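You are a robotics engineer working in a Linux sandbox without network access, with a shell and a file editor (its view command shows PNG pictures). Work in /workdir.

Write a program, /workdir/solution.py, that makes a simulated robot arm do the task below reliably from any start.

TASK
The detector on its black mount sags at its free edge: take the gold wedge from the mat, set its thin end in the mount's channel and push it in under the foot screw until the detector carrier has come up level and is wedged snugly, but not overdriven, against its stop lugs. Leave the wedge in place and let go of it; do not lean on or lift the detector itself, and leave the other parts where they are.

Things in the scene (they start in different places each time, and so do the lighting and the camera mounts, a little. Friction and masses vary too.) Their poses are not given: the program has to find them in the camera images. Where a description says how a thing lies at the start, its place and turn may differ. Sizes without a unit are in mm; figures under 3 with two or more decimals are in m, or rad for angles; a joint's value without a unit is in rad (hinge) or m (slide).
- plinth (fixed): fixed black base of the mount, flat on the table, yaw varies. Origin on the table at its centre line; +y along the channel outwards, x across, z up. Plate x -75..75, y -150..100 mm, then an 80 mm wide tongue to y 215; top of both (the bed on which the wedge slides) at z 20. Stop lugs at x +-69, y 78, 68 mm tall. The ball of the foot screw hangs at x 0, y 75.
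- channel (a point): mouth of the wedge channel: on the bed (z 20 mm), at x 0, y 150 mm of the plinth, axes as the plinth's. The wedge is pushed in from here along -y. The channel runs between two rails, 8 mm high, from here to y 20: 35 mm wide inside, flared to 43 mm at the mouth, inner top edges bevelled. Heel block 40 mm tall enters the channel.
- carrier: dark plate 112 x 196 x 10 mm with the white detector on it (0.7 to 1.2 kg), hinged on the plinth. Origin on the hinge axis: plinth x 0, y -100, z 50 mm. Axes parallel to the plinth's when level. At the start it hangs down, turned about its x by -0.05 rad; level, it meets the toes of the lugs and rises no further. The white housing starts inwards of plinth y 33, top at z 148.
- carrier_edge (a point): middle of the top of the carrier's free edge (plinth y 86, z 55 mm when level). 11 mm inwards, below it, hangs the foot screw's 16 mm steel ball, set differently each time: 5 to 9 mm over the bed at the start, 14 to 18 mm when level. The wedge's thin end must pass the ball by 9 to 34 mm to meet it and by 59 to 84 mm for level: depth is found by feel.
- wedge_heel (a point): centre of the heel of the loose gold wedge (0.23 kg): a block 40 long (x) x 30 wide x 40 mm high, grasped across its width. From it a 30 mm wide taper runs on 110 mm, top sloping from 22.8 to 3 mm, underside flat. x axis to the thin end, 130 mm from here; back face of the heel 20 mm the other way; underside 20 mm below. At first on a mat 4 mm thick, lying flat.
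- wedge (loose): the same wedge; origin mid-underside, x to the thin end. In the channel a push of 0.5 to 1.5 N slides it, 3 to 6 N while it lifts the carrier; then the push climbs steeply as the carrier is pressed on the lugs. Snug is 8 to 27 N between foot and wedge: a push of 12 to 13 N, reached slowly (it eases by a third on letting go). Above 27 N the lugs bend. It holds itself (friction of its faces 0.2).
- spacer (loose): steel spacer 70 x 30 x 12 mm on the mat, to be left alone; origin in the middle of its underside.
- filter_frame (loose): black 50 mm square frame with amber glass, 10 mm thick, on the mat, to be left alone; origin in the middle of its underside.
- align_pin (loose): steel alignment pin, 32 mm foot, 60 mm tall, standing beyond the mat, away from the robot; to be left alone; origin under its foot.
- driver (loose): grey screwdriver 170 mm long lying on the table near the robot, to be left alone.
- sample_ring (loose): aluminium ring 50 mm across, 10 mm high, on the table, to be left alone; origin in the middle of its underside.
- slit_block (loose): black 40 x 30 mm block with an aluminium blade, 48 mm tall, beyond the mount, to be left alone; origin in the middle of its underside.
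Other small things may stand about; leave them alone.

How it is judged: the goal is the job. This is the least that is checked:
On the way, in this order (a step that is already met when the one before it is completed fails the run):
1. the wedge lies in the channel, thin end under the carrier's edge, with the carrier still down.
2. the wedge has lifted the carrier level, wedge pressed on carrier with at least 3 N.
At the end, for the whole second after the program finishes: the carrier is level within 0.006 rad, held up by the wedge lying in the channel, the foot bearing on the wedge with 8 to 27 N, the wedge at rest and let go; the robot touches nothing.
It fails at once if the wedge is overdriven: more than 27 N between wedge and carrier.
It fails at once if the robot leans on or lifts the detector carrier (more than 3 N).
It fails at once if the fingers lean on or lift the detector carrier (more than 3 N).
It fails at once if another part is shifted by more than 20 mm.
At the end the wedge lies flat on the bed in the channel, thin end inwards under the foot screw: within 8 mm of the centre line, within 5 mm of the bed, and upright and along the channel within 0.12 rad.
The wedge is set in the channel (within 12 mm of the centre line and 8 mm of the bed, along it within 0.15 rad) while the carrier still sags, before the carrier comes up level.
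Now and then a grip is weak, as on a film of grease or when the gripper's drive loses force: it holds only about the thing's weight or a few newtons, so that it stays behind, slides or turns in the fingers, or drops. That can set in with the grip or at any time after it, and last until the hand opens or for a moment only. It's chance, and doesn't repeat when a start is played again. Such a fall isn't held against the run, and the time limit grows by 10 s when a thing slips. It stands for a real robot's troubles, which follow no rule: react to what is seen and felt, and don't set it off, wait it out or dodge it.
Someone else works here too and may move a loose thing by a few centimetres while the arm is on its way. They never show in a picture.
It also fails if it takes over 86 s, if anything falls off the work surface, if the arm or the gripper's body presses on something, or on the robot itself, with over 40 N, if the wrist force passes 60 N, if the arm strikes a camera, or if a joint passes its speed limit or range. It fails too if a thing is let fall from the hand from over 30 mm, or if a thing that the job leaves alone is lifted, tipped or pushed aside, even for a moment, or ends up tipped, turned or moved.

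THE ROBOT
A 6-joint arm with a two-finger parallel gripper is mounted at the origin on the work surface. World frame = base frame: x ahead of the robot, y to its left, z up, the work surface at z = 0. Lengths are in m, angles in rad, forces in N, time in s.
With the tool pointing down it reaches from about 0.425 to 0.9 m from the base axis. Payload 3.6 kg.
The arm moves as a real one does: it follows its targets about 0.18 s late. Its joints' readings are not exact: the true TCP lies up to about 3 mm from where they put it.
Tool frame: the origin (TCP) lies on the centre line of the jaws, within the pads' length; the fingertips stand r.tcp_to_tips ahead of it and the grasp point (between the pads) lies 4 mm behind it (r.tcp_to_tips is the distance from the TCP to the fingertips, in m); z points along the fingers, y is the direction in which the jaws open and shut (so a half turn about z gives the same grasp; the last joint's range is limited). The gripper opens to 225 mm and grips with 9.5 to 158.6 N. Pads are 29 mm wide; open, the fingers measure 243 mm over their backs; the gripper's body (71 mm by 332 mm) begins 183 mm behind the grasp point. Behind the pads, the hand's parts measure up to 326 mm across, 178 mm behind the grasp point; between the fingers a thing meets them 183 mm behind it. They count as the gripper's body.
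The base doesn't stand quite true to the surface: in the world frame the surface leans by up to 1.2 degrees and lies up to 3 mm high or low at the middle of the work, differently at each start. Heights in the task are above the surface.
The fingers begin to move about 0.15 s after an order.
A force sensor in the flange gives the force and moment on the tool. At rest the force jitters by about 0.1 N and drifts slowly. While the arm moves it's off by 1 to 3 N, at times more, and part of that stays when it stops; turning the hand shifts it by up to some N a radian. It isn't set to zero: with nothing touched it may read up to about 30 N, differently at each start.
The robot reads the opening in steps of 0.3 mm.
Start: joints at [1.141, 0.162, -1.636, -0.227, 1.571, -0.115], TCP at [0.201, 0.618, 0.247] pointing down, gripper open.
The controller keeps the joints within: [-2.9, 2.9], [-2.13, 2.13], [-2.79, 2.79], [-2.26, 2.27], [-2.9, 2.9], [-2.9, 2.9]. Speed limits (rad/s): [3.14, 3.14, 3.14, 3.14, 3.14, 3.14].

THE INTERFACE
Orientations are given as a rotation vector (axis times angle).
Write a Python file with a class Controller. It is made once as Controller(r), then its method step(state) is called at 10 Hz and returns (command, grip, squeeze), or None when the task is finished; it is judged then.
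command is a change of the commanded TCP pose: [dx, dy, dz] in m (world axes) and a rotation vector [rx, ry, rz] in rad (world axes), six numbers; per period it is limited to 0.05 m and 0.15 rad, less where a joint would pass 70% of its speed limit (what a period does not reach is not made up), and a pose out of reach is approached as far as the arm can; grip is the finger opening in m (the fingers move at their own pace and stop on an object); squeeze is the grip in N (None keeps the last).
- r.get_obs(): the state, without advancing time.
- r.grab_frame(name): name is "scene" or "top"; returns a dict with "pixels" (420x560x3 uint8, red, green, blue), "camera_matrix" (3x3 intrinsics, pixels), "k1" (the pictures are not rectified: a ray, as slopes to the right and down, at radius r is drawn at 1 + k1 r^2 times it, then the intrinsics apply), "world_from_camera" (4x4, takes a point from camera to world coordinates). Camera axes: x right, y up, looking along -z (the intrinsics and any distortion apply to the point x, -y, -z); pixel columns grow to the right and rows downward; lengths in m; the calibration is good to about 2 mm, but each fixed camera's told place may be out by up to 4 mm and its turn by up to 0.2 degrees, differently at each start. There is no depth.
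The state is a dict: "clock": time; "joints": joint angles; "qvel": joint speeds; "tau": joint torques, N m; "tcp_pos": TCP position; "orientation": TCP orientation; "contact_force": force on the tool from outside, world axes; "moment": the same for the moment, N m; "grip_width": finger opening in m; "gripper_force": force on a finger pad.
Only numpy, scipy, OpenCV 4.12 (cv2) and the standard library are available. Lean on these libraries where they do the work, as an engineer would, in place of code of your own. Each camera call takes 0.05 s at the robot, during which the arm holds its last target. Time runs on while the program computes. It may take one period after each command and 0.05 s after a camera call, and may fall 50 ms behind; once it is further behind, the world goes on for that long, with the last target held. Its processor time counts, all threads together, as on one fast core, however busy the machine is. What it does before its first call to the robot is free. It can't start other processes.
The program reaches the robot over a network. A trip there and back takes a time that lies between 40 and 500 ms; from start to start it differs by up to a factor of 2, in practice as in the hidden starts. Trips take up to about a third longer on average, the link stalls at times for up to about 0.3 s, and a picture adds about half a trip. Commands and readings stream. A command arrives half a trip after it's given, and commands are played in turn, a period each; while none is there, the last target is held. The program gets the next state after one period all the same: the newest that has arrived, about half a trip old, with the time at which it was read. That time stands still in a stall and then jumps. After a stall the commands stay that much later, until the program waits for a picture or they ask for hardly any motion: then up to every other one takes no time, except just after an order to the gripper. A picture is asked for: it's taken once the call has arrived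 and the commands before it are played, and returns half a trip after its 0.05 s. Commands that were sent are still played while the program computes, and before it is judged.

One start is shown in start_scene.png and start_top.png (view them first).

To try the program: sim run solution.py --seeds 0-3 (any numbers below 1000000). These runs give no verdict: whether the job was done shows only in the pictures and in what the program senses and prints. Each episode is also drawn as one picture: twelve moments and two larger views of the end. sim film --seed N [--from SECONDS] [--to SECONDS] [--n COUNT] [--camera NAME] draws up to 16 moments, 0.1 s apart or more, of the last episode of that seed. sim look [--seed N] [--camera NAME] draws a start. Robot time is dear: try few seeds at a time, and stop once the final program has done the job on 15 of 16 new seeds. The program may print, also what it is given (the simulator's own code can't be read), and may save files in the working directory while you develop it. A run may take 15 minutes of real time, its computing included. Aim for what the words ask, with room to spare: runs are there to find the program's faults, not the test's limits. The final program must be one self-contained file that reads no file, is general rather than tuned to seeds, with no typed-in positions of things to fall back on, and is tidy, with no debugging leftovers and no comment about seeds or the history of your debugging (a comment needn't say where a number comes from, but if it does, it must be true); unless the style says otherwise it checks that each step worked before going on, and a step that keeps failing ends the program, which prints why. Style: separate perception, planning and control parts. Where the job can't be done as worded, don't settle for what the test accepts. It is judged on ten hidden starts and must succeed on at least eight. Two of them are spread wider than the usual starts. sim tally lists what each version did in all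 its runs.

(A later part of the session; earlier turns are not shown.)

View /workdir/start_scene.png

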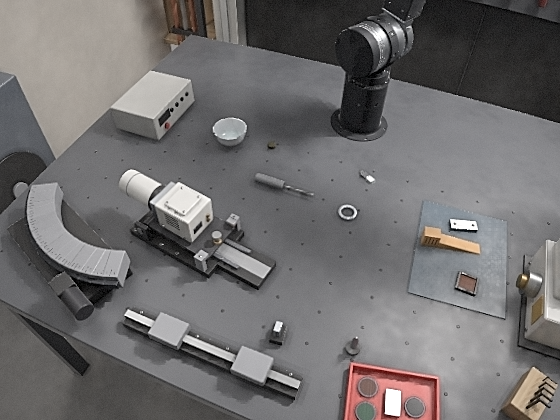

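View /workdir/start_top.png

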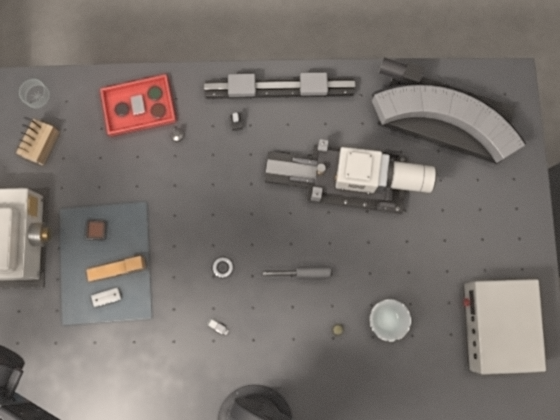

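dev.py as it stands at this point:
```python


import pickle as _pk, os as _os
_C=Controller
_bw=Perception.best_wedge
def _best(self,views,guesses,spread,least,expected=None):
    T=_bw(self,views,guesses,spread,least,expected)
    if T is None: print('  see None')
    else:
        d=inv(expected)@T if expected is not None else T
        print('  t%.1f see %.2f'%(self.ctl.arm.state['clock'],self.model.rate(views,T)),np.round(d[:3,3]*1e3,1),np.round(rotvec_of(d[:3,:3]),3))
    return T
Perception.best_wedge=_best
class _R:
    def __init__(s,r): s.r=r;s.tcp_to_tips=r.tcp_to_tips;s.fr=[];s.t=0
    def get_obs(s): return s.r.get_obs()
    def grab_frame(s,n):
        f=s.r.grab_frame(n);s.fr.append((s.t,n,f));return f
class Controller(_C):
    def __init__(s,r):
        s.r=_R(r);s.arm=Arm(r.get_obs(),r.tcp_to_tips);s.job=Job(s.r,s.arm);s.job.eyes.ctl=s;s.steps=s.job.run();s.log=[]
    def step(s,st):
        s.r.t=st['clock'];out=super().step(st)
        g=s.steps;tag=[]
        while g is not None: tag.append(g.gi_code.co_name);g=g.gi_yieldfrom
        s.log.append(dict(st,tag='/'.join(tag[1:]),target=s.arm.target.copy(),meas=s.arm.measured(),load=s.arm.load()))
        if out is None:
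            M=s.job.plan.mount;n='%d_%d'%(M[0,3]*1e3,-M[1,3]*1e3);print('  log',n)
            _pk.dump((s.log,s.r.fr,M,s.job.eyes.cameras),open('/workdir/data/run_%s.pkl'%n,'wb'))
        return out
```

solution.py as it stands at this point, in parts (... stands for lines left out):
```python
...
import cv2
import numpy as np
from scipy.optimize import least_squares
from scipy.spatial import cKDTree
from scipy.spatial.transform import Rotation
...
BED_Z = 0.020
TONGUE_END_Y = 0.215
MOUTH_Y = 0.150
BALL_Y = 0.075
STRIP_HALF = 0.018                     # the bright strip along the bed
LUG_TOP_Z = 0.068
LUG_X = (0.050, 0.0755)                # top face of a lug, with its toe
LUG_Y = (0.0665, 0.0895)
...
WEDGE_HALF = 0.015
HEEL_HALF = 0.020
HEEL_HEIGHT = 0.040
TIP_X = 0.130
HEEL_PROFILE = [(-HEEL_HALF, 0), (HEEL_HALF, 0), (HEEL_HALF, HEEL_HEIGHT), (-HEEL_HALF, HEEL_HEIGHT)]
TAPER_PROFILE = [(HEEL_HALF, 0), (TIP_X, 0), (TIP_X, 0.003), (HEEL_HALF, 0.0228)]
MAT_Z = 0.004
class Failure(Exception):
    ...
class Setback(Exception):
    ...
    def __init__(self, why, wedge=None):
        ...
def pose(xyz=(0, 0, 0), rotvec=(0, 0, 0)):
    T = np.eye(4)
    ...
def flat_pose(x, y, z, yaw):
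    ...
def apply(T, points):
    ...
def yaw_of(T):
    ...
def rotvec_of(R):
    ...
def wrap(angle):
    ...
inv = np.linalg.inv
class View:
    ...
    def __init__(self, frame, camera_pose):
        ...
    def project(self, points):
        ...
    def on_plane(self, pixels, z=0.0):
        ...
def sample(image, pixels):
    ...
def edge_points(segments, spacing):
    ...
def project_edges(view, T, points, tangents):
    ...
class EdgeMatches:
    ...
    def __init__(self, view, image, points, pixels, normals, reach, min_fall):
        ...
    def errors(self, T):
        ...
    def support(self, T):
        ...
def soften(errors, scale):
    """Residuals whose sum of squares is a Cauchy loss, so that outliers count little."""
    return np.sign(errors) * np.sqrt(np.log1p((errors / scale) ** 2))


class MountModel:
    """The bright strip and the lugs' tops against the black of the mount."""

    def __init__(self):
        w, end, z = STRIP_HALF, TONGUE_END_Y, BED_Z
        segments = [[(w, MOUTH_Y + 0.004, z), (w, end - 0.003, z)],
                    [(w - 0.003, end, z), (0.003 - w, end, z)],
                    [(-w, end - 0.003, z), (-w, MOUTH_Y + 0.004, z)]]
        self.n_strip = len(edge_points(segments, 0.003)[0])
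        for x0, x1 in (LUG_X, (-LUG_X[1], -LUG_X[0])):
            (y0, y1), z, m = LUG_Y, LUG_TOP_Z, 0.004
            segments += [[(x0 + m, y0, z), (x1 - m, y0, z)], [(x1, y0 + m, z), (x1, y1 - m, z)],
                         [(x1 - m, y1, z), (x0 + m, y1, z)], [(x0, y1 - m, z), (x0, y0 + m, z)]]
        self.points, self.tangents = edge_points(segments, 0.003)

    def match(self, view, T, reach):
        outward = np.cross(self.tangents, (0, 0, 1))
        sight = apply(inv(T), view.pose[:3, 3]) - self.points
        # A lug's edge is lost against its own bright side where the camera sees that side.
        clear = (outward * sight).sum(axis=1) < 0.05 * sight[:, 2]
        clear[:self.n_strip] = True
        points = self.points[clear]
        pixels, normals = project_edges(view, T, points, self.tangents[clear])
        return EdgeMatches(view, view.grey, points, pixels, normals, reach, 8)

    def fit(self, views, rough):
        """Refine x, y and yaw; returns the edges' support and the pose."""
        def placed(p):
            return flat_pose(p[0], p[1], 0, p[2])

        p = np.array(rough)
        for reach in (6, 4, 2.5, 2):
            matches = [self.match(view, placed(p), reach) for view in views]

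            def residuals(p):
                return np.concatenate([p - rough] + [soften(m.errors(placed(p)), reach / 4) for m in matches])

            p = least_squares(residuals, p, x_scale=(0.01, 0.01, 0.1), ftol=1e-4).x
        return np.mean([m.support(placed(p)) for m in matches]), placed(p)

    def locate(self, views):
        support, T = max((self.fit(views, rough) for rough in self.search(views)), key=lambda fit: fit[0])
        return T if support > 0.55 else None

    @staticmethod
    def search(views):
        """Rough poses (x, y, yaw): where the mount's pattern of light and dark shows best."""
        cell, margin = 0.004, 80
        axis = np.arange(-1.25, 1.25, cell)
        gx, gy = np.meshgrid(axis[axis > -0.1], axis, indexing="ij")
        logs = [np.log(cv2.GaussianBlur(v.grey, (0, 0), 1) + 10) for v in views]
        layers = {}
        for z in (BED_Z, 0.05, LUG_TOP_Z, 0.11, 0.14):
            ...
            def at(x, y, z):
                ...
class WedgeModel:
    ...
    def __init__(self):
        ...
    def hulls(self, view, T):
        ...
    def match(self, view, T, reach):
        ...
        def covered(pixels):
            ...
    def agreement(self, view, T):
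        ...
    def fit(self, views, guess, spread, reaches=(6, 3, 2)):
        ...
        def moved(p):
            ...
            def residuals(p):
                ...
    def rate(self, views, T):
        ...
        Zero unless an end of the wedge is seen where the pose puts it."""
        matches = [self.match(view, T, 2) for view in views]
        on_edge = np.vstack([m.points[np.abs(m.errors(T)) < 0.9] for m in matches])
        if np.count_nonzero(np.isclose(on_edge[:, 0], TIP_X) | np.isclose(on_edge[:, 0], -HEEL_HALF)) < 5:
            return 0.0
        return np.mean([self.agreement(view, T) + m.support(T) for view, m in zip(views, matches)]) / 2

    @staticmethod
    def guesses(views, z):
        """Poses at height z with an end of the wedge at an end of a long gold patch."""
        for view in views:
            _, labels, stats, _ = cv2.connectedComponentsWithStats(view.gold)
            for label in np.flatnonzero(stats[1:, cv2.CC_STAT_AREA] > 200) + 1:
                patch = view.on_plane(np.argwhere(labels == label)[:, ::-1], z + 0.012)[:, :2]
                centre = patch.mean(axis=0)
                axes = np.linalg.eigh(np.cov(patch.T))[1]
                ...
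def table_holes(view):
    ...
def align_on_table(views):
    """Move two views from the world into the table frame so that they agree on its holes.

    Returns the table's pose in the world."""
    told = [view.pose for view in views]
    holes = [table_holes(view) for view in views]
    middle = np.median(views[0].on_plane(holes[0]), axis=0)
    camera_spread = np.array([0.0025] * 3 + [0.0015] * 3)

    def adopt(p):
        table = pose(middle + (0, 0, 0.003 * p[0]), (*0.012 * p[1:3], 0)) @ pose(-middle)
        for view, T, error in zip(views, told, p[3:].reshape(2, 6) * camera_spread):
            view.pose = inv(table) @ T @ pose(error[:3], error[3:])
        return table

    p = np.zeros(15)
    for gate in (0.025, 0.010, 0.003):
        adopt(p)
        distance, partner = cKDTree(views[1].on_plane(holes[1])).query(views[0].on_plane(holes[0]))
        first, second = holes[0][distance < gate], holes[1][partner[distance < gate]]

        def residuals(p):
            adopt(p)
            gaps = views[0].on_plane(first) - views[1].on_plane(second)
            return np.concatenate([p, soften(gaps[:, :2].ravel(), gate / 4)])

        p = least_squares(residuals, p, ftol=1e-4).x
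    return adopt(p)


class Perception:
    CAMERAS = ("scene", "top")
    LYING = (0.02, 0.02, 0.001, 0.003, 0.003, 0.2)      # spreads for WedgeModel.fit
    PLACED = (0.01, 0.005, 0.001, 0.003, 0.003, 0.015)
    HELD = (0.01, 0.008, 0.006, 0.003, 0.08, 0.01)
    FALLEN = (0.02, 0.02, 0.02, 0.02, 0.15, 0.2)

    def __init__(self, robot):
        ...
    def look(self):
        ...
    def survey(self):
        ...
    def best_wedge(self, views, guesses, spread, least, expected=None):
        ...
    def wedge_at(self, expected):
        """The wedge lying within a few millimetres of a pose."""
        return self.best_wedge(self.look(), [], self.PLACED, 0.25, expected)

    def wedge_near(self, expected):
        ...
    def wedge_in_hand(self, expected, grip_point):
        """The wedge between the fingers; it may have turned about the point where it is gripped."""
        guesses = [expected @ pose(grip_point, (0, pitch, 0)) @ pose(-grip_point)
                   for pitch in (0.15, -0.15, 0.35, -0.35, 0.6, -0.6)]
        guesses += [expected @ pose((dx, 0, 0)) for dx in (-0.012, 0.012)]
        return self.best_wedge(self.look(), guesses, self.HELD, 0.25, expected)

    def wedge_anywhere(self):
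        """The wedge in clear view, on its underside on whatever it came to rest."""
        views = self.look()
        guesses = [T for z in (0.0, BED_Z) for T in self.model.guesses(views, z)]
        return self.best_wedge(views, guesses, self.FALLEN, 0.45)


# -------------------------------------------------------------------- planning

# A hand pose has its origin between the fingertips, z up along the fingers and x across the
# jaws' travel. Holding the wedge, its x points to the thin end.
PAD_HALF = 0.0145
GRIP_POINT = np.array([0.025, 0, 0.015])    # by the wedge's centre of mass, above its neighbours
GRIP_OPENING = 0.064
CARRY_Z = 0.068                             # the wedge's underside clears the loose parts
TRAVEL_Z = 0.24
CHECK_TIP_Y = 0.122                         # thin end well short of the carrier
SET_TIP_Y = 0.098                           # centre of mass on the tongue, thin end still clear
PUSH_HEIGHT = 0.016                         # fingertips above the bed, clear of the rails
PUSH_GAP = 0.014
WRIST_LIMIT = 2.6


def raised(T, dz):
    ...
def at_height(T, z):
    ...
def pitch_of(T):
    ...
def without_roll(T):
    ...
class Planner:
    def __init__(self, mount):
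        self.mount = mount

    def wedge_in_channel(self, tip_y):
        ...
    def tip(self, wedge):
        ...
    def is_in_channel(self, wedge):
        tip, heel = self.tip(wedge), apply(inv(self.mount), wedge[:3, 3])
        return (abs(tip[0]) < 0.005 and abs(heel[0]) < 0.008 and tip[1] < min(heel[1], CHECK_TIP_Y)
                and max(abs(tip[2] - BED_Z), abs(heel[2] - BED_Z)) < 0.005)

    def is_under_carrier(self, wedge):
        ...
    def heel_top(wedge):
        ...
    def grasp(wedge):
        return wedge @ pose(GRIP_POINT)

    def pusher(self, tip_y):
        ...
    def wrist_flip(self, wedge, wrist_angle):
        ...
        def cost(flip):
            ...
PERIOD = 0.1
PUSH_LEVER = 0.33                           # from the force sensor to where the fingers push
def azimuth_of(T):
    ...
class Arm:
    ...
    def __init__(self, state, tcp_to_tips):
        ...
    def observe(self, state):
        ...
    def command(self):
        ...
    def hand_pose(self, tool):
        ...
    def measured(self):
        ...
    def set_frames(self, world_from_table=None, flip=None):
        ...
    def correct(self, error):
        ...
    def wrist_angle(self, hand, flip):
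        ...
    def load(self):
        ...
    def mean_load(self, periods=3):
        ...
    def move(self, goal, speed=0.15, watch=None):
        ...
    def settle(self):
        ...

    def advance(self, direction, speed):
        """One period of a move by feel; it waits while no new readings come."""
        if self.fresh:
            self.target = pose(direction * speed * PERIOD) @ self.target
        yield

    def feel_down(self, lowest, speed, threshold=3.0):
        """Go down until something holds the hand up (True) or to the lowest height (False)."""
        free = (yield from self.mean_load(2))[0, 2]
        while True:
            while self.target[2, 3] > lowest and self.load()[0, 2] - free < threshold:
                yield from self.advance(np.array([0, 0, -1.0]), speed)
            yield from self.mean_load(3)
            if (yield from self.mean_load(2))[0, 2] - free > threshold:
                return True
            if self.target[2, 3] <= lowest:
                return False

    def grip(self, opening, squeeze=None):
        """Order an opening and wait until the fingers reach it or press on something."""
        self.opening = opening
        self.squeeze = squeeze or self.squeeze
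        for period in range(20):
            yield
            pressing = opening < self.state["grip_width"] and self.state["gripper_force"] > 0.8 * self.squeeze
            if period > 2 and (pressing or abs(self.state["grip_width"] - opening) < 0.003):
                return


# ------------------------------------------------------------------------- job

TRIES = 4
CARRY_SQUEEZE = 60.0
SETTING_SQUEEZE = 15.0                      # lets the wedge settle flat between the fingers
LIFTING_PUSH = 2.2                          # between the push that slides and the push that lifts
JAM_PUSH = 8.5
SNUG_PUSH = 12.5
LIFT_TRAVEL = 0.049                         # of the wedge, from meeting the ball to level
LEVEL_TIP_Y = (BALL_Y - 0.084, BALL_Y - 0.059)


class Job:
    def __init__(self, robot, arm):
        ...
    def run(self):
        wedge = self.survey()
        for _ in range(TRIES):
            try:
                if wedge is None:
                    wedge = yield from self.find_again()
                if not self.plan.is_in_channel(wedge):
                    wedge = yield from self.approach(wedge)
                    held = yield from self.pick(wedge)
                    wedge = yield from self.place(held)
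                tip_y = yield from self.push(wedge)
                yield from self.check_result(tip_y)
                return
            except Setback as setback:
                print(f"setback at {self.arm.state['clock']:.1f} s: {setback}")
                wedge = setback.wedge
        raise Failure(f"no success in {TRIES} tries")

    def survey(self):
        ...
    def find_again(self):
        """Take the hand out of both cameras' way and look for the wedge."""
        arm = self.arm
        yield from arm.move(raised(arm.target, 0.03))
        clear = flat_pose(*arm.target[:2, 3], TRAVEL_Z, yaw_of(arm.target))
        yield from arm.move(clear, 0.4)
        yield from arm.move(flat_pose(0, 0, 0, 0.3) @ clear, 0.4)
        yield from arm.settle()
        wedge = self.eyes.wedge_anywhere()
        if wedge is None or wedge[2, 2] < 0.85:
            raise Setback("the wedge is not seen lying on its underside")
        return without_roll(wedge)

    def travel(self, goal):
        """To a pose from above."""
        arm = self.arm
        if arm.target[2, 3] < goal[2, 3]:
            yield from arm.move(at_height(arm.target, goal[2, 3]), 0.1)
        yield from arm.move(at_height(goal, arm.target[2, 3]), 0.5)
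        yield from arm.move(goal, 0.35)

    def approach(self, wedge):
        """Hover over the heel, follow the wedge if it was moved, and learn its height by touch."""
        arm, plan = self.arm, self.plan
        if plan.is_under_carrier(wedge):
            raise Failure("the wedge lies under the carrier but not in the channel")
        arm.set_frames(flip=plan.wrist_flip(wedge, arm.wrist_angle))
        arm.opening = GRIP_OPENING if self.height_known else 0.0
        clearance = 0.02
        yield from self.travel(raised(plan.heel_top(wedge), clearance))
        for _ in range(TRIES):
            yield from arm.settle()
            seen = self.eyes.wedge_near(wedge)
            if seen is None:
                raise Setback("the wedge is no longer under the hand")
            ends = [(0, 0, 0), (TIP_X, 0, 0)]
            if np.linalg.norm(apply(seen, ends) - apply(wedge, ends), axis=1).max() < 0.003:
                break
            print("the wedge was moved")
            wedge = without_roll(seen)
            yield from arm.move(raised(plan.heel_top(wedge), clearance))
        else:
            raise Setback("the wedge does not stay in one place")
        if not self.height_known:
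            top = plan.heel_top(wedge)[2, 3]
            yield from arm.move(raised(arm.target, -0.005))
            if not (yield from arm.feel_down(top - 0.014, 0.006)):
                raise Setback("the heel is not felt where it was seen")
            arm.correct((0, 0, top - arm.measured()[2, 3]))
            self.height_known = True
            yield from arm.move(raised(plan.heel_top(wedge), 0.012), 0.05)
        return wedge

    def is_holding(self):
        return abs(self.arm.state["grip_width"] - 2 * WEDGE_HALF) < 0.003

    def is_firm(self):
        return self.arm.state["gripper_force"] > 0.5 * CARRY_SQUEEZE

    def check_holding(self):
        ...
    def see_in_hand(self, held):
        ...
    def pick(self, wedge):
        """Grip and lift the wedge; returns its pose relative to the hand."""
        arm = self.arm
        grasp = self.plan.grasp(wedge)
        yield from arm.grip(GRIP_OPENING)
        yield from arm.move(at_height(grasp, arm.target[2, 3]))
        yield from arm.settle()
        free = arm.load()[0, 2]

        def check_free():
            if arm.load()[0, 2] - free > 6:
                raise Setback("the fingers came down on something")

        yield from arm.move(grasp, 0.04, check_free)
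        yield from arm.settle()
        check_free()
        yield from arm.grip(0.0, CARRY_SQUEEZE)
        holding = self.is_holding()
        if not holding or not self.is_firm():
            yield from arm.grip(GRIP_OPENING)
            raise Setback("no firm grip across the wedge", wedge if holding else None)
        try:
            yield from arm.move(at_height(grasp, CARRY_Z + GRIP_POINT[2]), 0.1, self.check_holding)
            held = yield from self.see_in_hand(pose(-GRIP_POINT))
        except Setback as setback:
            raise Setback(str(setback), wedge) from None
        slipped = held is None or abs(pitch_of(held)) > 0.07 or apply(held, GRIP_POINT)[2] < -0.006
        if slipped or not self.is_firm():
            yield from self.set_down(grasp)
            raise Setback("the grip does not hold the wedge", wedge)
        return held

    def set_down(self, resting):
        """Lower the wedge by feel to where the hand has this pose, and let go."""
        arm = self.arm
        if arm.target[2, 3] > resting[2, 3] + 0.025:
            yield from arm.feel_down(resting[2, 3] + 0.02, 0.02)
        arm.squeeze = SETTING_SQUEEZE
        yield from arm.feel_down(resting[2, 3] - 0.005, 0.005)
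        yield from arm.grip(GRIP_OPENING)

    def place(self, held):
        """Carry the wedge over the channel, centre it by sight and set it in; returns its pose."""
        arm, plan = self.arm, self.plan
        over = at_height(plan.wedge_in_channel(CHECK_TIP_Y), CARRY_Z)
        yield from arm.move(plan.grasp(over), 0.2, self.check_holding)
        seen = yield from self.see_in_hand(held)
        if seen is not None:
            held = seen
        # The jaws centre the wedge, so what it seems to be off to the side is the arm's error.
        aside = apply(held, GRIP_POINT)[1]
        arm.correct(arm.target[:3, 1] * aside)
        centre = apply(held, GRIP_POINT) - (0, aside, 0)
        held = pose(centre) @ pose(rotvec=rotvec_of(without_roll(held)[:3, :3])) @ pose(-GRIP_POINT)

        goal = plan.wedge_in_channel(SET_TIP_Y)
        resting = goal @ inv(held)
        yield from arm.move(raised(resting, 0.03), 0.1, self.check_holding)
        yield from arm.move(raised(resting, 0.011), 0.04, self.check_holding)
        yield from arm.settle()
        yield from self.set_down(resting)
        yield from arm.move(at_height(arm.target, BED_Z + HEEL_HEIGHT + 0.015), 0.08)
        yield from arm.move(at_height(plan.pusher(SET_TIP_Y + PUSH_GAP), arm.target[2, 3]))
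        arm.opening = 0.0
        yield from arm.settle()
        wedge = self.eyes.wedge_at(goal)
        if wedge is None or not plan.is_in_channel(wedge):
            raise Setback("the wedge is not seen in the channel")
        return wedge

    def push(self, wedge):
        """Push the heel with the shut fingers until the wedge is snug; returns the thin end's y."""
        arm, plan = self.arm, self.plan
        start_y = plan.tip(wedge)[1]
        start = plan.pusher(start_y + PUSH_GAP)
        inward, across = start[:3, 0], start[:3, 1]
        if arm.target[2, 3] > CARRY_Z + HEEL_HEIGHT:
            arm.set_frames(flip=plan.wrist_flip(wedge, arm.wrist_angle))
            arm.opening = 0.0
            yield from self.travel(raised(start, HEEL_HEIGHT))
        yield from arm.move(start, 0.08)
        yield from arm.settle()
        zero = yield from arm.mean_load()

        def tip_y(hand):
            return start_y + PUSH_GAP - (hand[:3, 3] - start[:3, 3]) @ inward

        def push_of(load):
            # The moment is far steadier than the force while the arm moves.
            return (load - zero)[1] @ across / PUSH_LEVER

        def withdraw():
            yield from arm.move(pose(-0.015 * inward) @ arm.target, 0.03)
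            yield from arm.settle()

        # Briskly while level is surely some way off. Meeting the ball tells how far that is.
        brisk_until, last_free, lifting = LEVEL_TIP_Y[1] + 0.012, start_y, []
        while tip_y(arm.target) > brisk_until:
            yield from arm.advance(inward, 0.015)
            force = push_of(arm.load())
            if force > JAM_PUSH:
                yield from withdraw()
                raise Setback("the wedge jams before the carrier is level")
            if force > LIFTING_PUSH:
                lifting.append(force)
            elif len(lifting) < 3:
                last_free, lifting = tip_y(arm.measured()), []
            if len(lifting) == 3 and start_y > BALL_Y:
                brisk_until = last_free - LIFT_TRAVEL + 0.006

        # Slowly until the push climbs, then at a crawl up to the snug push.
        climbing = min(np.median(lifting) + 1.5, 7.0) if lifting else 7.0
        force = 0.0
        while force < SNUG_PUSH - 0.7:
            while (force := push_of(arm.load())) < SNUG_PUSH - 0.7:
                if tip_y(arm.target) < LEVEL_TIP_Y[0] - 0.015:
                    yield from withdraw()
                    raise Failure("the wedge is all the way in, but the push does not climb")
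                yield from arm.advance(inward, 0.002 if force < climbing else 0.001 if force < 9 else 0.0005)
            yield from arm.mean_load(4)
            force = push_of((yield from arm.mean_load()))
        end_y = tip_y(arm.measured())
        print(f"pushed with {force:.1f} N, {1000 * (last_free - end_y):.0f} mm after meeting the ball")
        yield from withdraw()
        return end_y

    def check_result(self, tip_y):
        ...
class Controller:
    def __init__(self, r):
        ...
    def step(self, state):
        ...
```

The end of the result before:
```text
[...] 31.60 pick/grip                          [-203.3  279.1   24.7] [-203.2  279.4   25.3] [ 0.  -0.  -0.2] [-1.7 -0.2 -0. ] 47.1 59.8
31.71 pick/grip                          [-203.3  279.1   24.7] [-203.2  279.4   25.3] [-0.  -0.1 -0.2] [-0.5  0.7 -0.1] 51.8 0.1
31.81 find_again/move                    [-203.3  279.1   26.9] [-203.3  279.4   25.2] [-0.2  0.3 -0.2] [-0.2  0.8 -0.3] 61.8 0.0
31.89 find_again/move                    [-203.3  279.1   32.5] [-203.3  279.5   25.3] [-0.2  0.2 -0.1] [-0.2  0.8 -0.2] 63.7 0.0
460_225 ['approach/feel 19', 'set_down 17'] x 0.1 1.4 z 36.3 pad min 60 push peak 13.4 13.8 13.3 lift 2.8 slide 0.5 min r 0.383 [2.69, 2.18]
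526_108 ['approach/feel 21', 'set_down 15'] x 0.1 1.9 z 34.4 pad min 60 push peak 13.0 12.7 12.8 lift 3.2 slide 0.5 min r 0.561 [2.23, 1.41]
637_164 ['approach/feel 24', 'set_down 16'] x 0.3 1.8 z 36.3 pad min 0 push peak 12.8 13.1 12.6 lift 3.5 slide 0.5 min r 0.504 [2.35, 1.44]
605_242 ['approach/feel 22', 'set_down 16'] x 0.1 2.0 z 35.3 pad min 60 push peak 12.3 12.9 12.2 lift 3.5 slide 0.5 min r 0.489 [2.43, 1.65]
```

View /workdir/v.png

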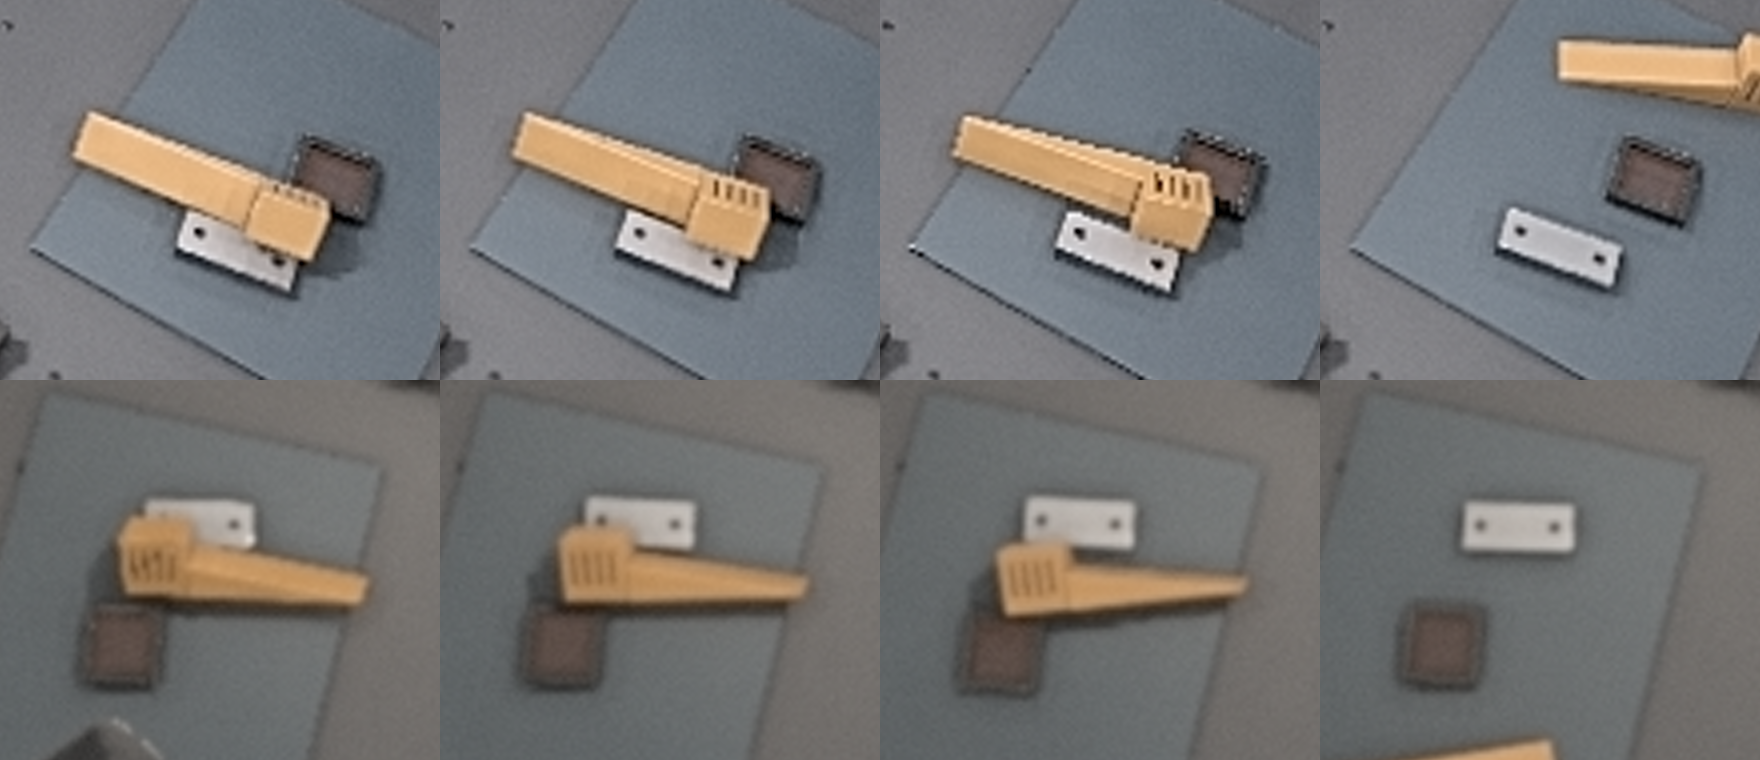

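```bash
cd /workdir; python3 - <<'E'
s=open('solution.py').read()
def rep(a,b):
    global s
    assert s.count(a)==1,(s.count(a),a)
    s=s.replace(a,b)
def between(a,b,new):
    global s
    i=s.index(a);j=s.index(b,i);s=s[:i]+new+s[j:]
rep("self.PLACED, 0.25, expected","self.PLACED, 0.18, expected")
rep("    FALLEN = (0.02, 0.02, 0.02, 0.02, 0.15, 0.2)\n","    FALLEN = (0.02, 0.02, 0.02, 0.02, 0.15, 0.2)\n    ROLLED = (0.02, 0.02, 0.02, 0.2, 0.15, 0.2)\n")
between("    def wedge_anywhere","# -------------------------------------------------------------------- planning",'''    def wedge_anywhere(self):
        """The wedge in clear view, on whatever it came to rest."""
        views = self.look()
        guesses = [T for z in (0.0, BED_Z) for T in self.model.guesses(views, z)]
        upright = self.best_wedge(views, guesses, self.FALLEN, 0.4)
        if upright is None:
            return None
        middle = np.array([0, 0, WEDGE_HALF])
        guesses = [upright @ pose(middle, (roll, 0, 0)) @ pose(-middle) for roll in (-1.5, -0.9, -0.4, 0.4, 0.9, 1.5)]
        rolled = self.best_wedge(views, guesses, self.ROLLED, self.model.rate(views, upright) + 0.05)
        return upright if rolled is None else rolled


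''')
rep('''GRIP_POINT = np.array([0.025, 0, 0.015])    # by the wedge's centre of mass, above its neighbours
''','''BALANCED_GRIP = np.array([0.025, 0, 0.015])  # by the centre of mass, above the things on the mat
HIGH_GRIP = np.array([0.005, 0, 0.027])     # on the heel, when something taller lies alongside
''')
rep("CHECK_TIP_Y = 0.122                         # thin end well short of the carrier","CHECK_TIP_Y = 0.108                         # thin end well short of the carrier")
rep("        self.mount = mount\n","        self.mount = mount\n        self.grip_point = BALANCED_GRIP\n")
rep('''    @staticmethod
    def grasp(wedge):
        return wedge @ pose(GRIP_POINT)
''','''    def grasp(self, wedge):
        return wedge @ pose(self.grip_point)

    def over_grasp(self, wedge):
        return raised(self.grasp(wedge), HEEL_HEIGHT + 0.012 - self.grip_point[2])
''')
rep('''    @staticmethod
    def heel_top(wedge):
        return wedge @ pose((0, 0, HEEL_HEIGHT))
''','''    @staticmethod
    def over_heel(wedge):
        return wedge @ pose((0, 0, HEEL_HEIGHT + TOUCH_HOVER))
''')
rep("GRIP_OPENING = 0.064\n","GRIP_OPENING = 0.064\nTOUCH_HOVER = 0.018                         # more than the cameras' error in height\n")
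rep('''            yield from self.mean_load(3)
''','''            self.target = at_height(self.target, max(self.target[2, 3], self.measured()[2, 3] - 0.0015))
            yield from self.mean_load(3)
''') if False else None
between("    def feel_down","    def grip(self",'''    def feel_down(self, lowest, speed, threshold=3.0):
        """Go down until something holds the hand up (True) or to the lowest height (False)."""
        free = (yield from self.mean_load(2))[0, 2]
        while self.target[2, 3] > lowest:
            yield from self.advance(np.array([0, 0, -1.0]), min(speed, (self.target[2, 3] - lowest) / PERIOD + 1e-4))
            if self.load()[0, 2] - free > threshold:
                # The target runs ahead of the hand: take most of that lead back.
                self.target = at_height(self.target, max(self.target[2, 3], self.measured()[2, 3] - 0.0015))
            elif self.target[2, 3] > lowest:
                continue
            yield from self.mean_load(3)
            if (yield from self.mean_load(2))[0, 2] - free > threshold:
                return True
        return False

''')
rep('''                    wedge = yield from self.approach(wedge)
                    held = yield from self.pick(wedge)
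''','''                    wedge = yield from self.approach(wedge)
                    held = yield from self.pick(wedge)
''')
rep('''        if wedge is None or wedge[2, 2] < 0.85:
            raise Setback("the wedge is not seen lying on its underside")
''','''        if wedge is None:
            raise Setback("the wedge is not seen")
        if abs(wedge[2, 1]) > 0.5 or wedge[2, 2] < 0.5:
            raise Failure("the wedge has rolled off its underside and cannot be gripped across its width")
''')
between("    def approach","    def is_holding",'''    def follow(self, wedge, hover):
        """Wait at hover(wedge) until the wedge is seen there, following it if it was moved."""
        for _ in range(TRIES):
            yield from self.arm.settle()
            seen = self.eyes.wedge_near(wedge)
            if seen is None:
                raise Setback("the wedge is no longer under the hand")
            ends = [(0, 0, 0), (TIP_X, 0, 0)]
            if np.linalg.norm(apply(seen, ends) - apply(wedge, ends), axis=1).max() < 0.005:
                return wedge
            print("the wedge has moved")
            wedge = without_roll(seen)
            yield from self.arm.move(hover(wedge))
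        raise Setback("the wedge does not stay in one place")

    def approach(self, wedge):
        """Bring the open hand over the wedge. The first time, learn the true height by touching the heel."""
        arm, plan = self.arm, self.plan
        if plan.is_under_carrier(wedge):
            raise Failure("the wedge lies under the carrier but not in the channel")
        arm.set_frames(flip=plan.wrist_flip(wedge, arm.wrist_angle))
        if not self.height_known:
            arm.opening = 0.0
            yield from self.travel(plan.over_heel(wedge))
            wedge = yield from self.follow(wedge, plan.over_heel)
            top = plan.over_heel(wedge)[2, 3] - TOUCH_HOVER
            if not (yield from arm.feel_down(top - 0.014, 0.006)):
                raise Setback("the heel is not felt where it was seen")
            arm.correct((0, 0, top - arm.measured()[2, 3]))
            self.height_known = True
        yield from self.rise_to(plan.over_grasp(wedge)[2, 3])
        arm.opening = GRIP_OPENING
        yield from self.travel(plan.over_grasp(wedge))
        return (yield from self.follow(wedge, plan.over_grasp))

''')
between("    def travel","    def follow",'''    def rise_to(self, z):
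        if self.arm.target[2, 3] < z - 0.001:
            yield from self.arm.move(at_height(self.arm.target, z), 0.06)

    def travel(self, goal):
        """To a pose from above."""
        arm = self.arm
        yield from self.rise_to(goal[2, 3])
        if arm.target[2, 3] > goal[2, 3] + 0.001:
            yield from arm.move(at_height(goal, arm.target[2, 3]), 0.5)
        yield from arm.move(goal, 0.35)

''')
between("        arm = self.arm\n        grasp = self.plan.grasp(wedge)","        yield from arm.grip(0.0, CARRY",'''        arm, plan = self.arm, self.plan
        grasp = plan.grasp(wedge)
        yield from arm.grip(GRIP_OPENING)
        yield from arm.move(raised(grasp, 0.012), 0.06)
        if (yield from arm.feel_down(grasp[2, 3], 0.01, 4.0)):
            plan.grip_point = HIGH_GRIP
            raise Setback("the fingers came down on something", wedge)
''')
rep("CARRY_Z + GRIP_POINT[2])","CARRY_Z + plan.grip_point[2])")
rep("self.see_in_hand(pose(-GRIP_POINT))","self.see_in_hand(pose(-plan.grip_point))")
s=s.replace("GRIP_POINT","plan.grip_point")
between("        if arm.target[2, 3] > resting[2, 3] + 0.025","        yield from arm.grip(GRIP_OPENING)\n\n    def place",'''        if arm.target[2, 3] > resting[2, 3] + 0.025:
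            yield from arm.feel_down(resting[2, 3] + 0.015, 0.02)
        yield from arm.feel_down(resting[2, 3] - 0.005, 0.005)
        if arm.measured()[2, 3] > resting[2, 3] + 0.005:
            # One end has met the ground early: let the wedge turn flat between the fingers.
            arm.squeeze = SETTING_SQUEEZE
            yield from arm.feel_down(resting[2, 3], 0.008)
''')
rep("SETTING_SQUEEZE = 15.0                      # lets the wedge settle flat between the fingers","SETTING_SQUEEZE = 12.0")
rep("LIFTING_PUSH = 2.2 ","LIFTING_PUSH = 1.9 ")
rep("tip[1] < min(heel[1], CHECK_TIP_Y)","tip[1] < min(heel[1], MOUTH_Y - 0.025)")
rep('''        if arm.target[2, 3] > CARRY_Z + HEEL_HEIGHT:
            arm.set_frames(flip=plan.wrist_flip(wedge, arm.wrist_angle))
            arm.opening = 0.0
''','''        arm.opening = 0.0
        if arm.target[2, 3] > CARRY_Z + HEEL_HEIGHT:
            arm.set_frames(flip=plan.wrist_flip(wedge, arm.wrist_angle))
''')
rep('''        for period in range(20):
            yield
            pressing = opening < self.state["grip_width"] and self.state["gripper_force"] > 0.8 * self.squeeze
            if period > 2 and (pressing or abs(self.state["grip_width"] - opening) < 0.003):
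                return
''','''        for _ in range(18):
            yield
            width, force = self.state["grip_width"], self.state["gripper_force"]
            if abs(width - opening) < 0.003 or (opening < width and force > 0.8 * self.squeeze):
                break
        yield
''')
open('solution.py','w').write(s)
E
python3 - <<'E'
from solution import *
import pickle
class R:
    def grab_frame(s,n): return s.f[n]
r=R()
for n,ks in(('570_48',(3,5,7)),('637_164',(3,))):
  log,fr,M,cams=pickle.load(open('data/run_%s.pkl'%n,'rb'));P=Perception(r);P.cameras=cams
  for k in ks:
    r.f={c:f for t,c,f in fr[2*k:2*k+2]};T=P.wedge_anywhere();print(n,T[2].round(3),P.model.rate(P.look(),T))
E
cat > fault.py <<'E'

_C2=Controller
class Controller(_C2):
    def __init__(s,r):
        super().__init__(r);s.n=0;s.done=0
    def step(s,st):
        out=super().step(st)
        if out is None: return None
        tag=s.log[-1]['tag']
        if tag.startswith('place') and not s.done and np.linalg.norm(s.arm.measured()[:2,3]-s.job.plan.grasp(s.job.plan.wedge_in_channel(CHECK_TIP_Y))[:2,3])<DIST: s.done=1
        if 0<s.done<4: s.done+=1;return out[0],.04,out[2]
        return out
E
for m in "0.03 17-19" "0.075 20-21"; do set -- $m; (cat solution.py dev.py; echo "DIST=$1"; cat fault.py) > d_late.py; sim run d_late.py --seeds $2; done
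```

```text
570_48 [ 0.023 -0.771  0.636  0.014] 0.9934116809116809
570_48 [ 0.008 -0.881  0.472  0.016] 0.9905281784188034
570_48 [ 0.005 -0.932  0.362  0.017] 0.9903826982924155
637_164 [0.17  0.007 0.985 0.01 ] 0.9280425348023604
seed 17: ran (75.14 s, 2.37 s of it while the program computed)
  peaks (forces smoothed over 0.04 s; joint_speed as a share of its limit): {'wrist_N': 24.31, 'joint_speed': 0.4}
  printed:
      t0.0 see 0.95 [472.7 205.3   5.4] [1.000e-03 0.000e+00 1.307e+00]
      t5.3 see 0.62 [ 1.   1.2 -0.2] [-0.    -0.001 -0.009]
      t12.0 see 0.63 [-0.6  2.8  0.9] [ 0.    -0.001 -0.002]
      t18.5 see 0.52 [-1.1  1.1  0.9] [ 0.    -0.012 -0.016]
    setback at 23.6 s: the wedge has slipped out of the fingers
      t26.6 see 0.98 [640.2  97.8   1.1] [ 0.014 -0.012 -2.879]
      see None
      t32.1 see 0.88 [ 0.  -0.  -0.4] [-0.001  0.001 -0.001]
      t38.6 see 0.79 [ 0.6 -3.5 -0.8] [ 0.001 -0.004 -0.   ]
      t42.2 see 0.46 [-2.9  4.7  1.8] [-0.     0.015 -0.001]
      t51.6 see 0.67 [-0.8  2.6  1.6] [ 0.001 -0.001 -0.012]
    pushed with 12.2 N, 51 mm after meeting the ball
      t73.1 see 0.49 [-2.7  1.7  1.5] [-0.    -0.001 -0.004]
    done: the thin end is 74 mm past the ball
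      log 606_180
seed 18: ran (76.03 s, 2.12 s of it while the program computed)
  peaks (forces smoothed over 0.04 s; joint_speed as a share of its limit): {'wrist_N': 22.42, 'joint_speed': 0.28}
  printed:
      t0.0 see 0.90 [445.8 189.2   4.9] [-0.001 -0.002 -0.285]
      t5.1 see 0.57 [-0.7 -1.3  0.3] [-0.002 -0.001  0.013]
      t13.1 see 0.61 [-2.  -2.1 -0. ] [-0.001 -0.002  0.009]
    setback at 18.2 s: the wedge has slipped out of the fingers
      t19.4 see 0.64 [-3.7  5.1  0.8] [ 0.001 -0.002 -0.042]
    the wedge has moved
      t20.9 see 0.63 [-0.8 -0.6 -0.5] [-0.    -0.001  0.005]
      t26.9 see 0.49 [-0.7  2.3  2. ] [ 0.     0.031 -0.007]
    setback at 30.4 s: the wedge has slipped out of the fingers
      t33.4 see 0.94 [638.1  40.1   5.8] [-0.155 -0.147 -1.597]
      see None
      t37.3 see 0.56 [-0.2  0.  -0.4] [-0.    -0.     0.002]
      t43.1 see 0.50 [-0.5  2.7 -1.8] [-0.    -0.012 -0.016]
      t45.3 see 0.59 [-0.4  0.3  1.4] [-0.001  0.014 -0.004]
      t53.9 see 0.63 [0.  1.3 1.3] [0.    0.001 0.001]
    pushed with 13.0 N, 51 mm after meeting the ball
      t74.2 see 0.32 [-4.1 -0.   1.6] [-0.    -0.    -0.006]
    done: the thin end is 82 mm past the ball
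      log 554_241
seed 19: ran (73.37 s, 2.65 s of it while the program computed)
  peaks (forces smoothed over 0.04 s; joint_speed as a share of its limit): {'wrist_N': 18.64, 'joint_speed': 0.36}
  printed:
      t0.0 see 1.00 [481.1 317.8   4.3] [-1.000e-03  1.000e-03 -1.899e+00]
      t4.8 see 0.95 [ 0.2 -0.1 -0.2] [-0.001  0.     0.002]
      t12.6 see 0.90 [ 2.5 -1.6 -0.1] [0.001 0.001 0.013]
      t19.1 see 0.78 [ 2.5 -0.6 -1.9] [ 0.    -0.008 -0.001]
    setback at 23.0 s: the wedge has slipped out of the fingers
      t26.1 see 0.98 [707.2 116.4   1.8] [ 0.027 -0.014 -1.315]
      see None
      t33.2 see 0.42 [-0.1 -1.3 -0.3] [0.    0.001 0.011]
      t39.4 see 0.42 [0.2 1.4 3.4] [ 0.     0.047 -0.009]
      t41.9 see 0.54 [ 0.8  0.8 -3.3] [-0.    -0.008 -0.015]
      t51.1 see 0.50 [-2.   2.4  0.4] [ 0.001  0.001 -0.006]
    pushed with 12.3 N, 51 mm after meeting the ball
      t71.2 see 0.39 [-4.  -0.2  2.1] [ 0.001 -0.001 -0.002]
    done: the thin end is 66 mm past the ball
      log 606_169
seed 17 drawn, picture: /workdir/pics/film_34_17.png
seed 18 drawn, picture: /workdir/pics/film_34_18.png
seed 19 drawn, picture: /workdir/pics/film_34_19.png
3 run
seed 20: ran (69.79 s, 2.22 s of it while the program computed)
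  peaks (forces smoothed over 0.04 s; joint_speed as a share of its limit): {'wrist_N': 18.65, 'joint_speed': 0.39}
  printed:
      t0.0 see 0.95 [584.  276.7   4.5] [-2.000e-03  1.000e-03  1.986e+00]
      t4.9 see 0.37 [-0.   0.1  0.1] [ 0.    -0.    -0.006]
      t12.4 see 0.49 [0.7 2.4 0.2] [ 0.     0.    -0.012]
      t18.5 see 0.44 [ 0.8  0.2 -0.7] [ 0.    -0.004  0.002]
    setback at 23.1 s: the wedge has slipped out of the fingers
      t26.1 see 0.98 [513.6  25.9   6.5] [-0.171 -0.179 -1.56 ]
      see None
      t30.4 see 0.65 [-0.3 -0.2 -0.1] [-0.    -0.001  0.002]
      t36.5 see 0.52 [-0.3  2.7 -1.8] [ 0.    -0.023 -0.015]
      t38.8 see 0.45 [1.5 0.7 2.7] [-0.     0.035 -0.003]
      t47.8 see 0.82 [-0.7  1.6  2.4] [ 0.001 -0.002 -0.004]
    pushed with 12.5 N, 51 mm after meeting the ball
      t67.9 see 0.50 [3.1 1.1 2.3] [ 0.001 -0.001 -0.024]
    done: the thin end is 69 mm past the ball
      log 526_254
seed 21: ran (33.22 s, 3.42 s of it while the program computed)
  peaks (forces smoothed over 0.04 s; joint_speed as a share of its limit): {'wrist_N': 4.22, 'joint_speed': 0.24}
  printed:
      t0.0 see 0.94 [615.3 230.8   5. ] [-1.000e-03  0.000e+00  1.861e+00]
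      see None
    setback at 6.4 s: the wedge is no longer under the hand
      t10.4 see 0.94 [616.  230.8   5.8] [-0.027 -0.014  1.868]
      see None
      see None
    setback at 14.8 s: the wedge is no longer under the hand
      t18.6 see 0.94 [616.1 230.9   5.9] [-0.029 -0.015  1.868]
      see None
      see None
    setback at 22.9 s: the wedge is no longer under the hand
      t26.7 see 0.94 [616.  230.9   5.8] [-0.028 -0.014  1.868]
      see None
      see None
    setback at 31.0 s: the wedge is no longer under the hand
    stopped: no success in 4 tries
      log 532_155
seed 20 drawn, picture: /workdir/pics/film_36_20.png
seed 21 drawn, picture: /workdir/pics/film_36_21.png
2 run
```

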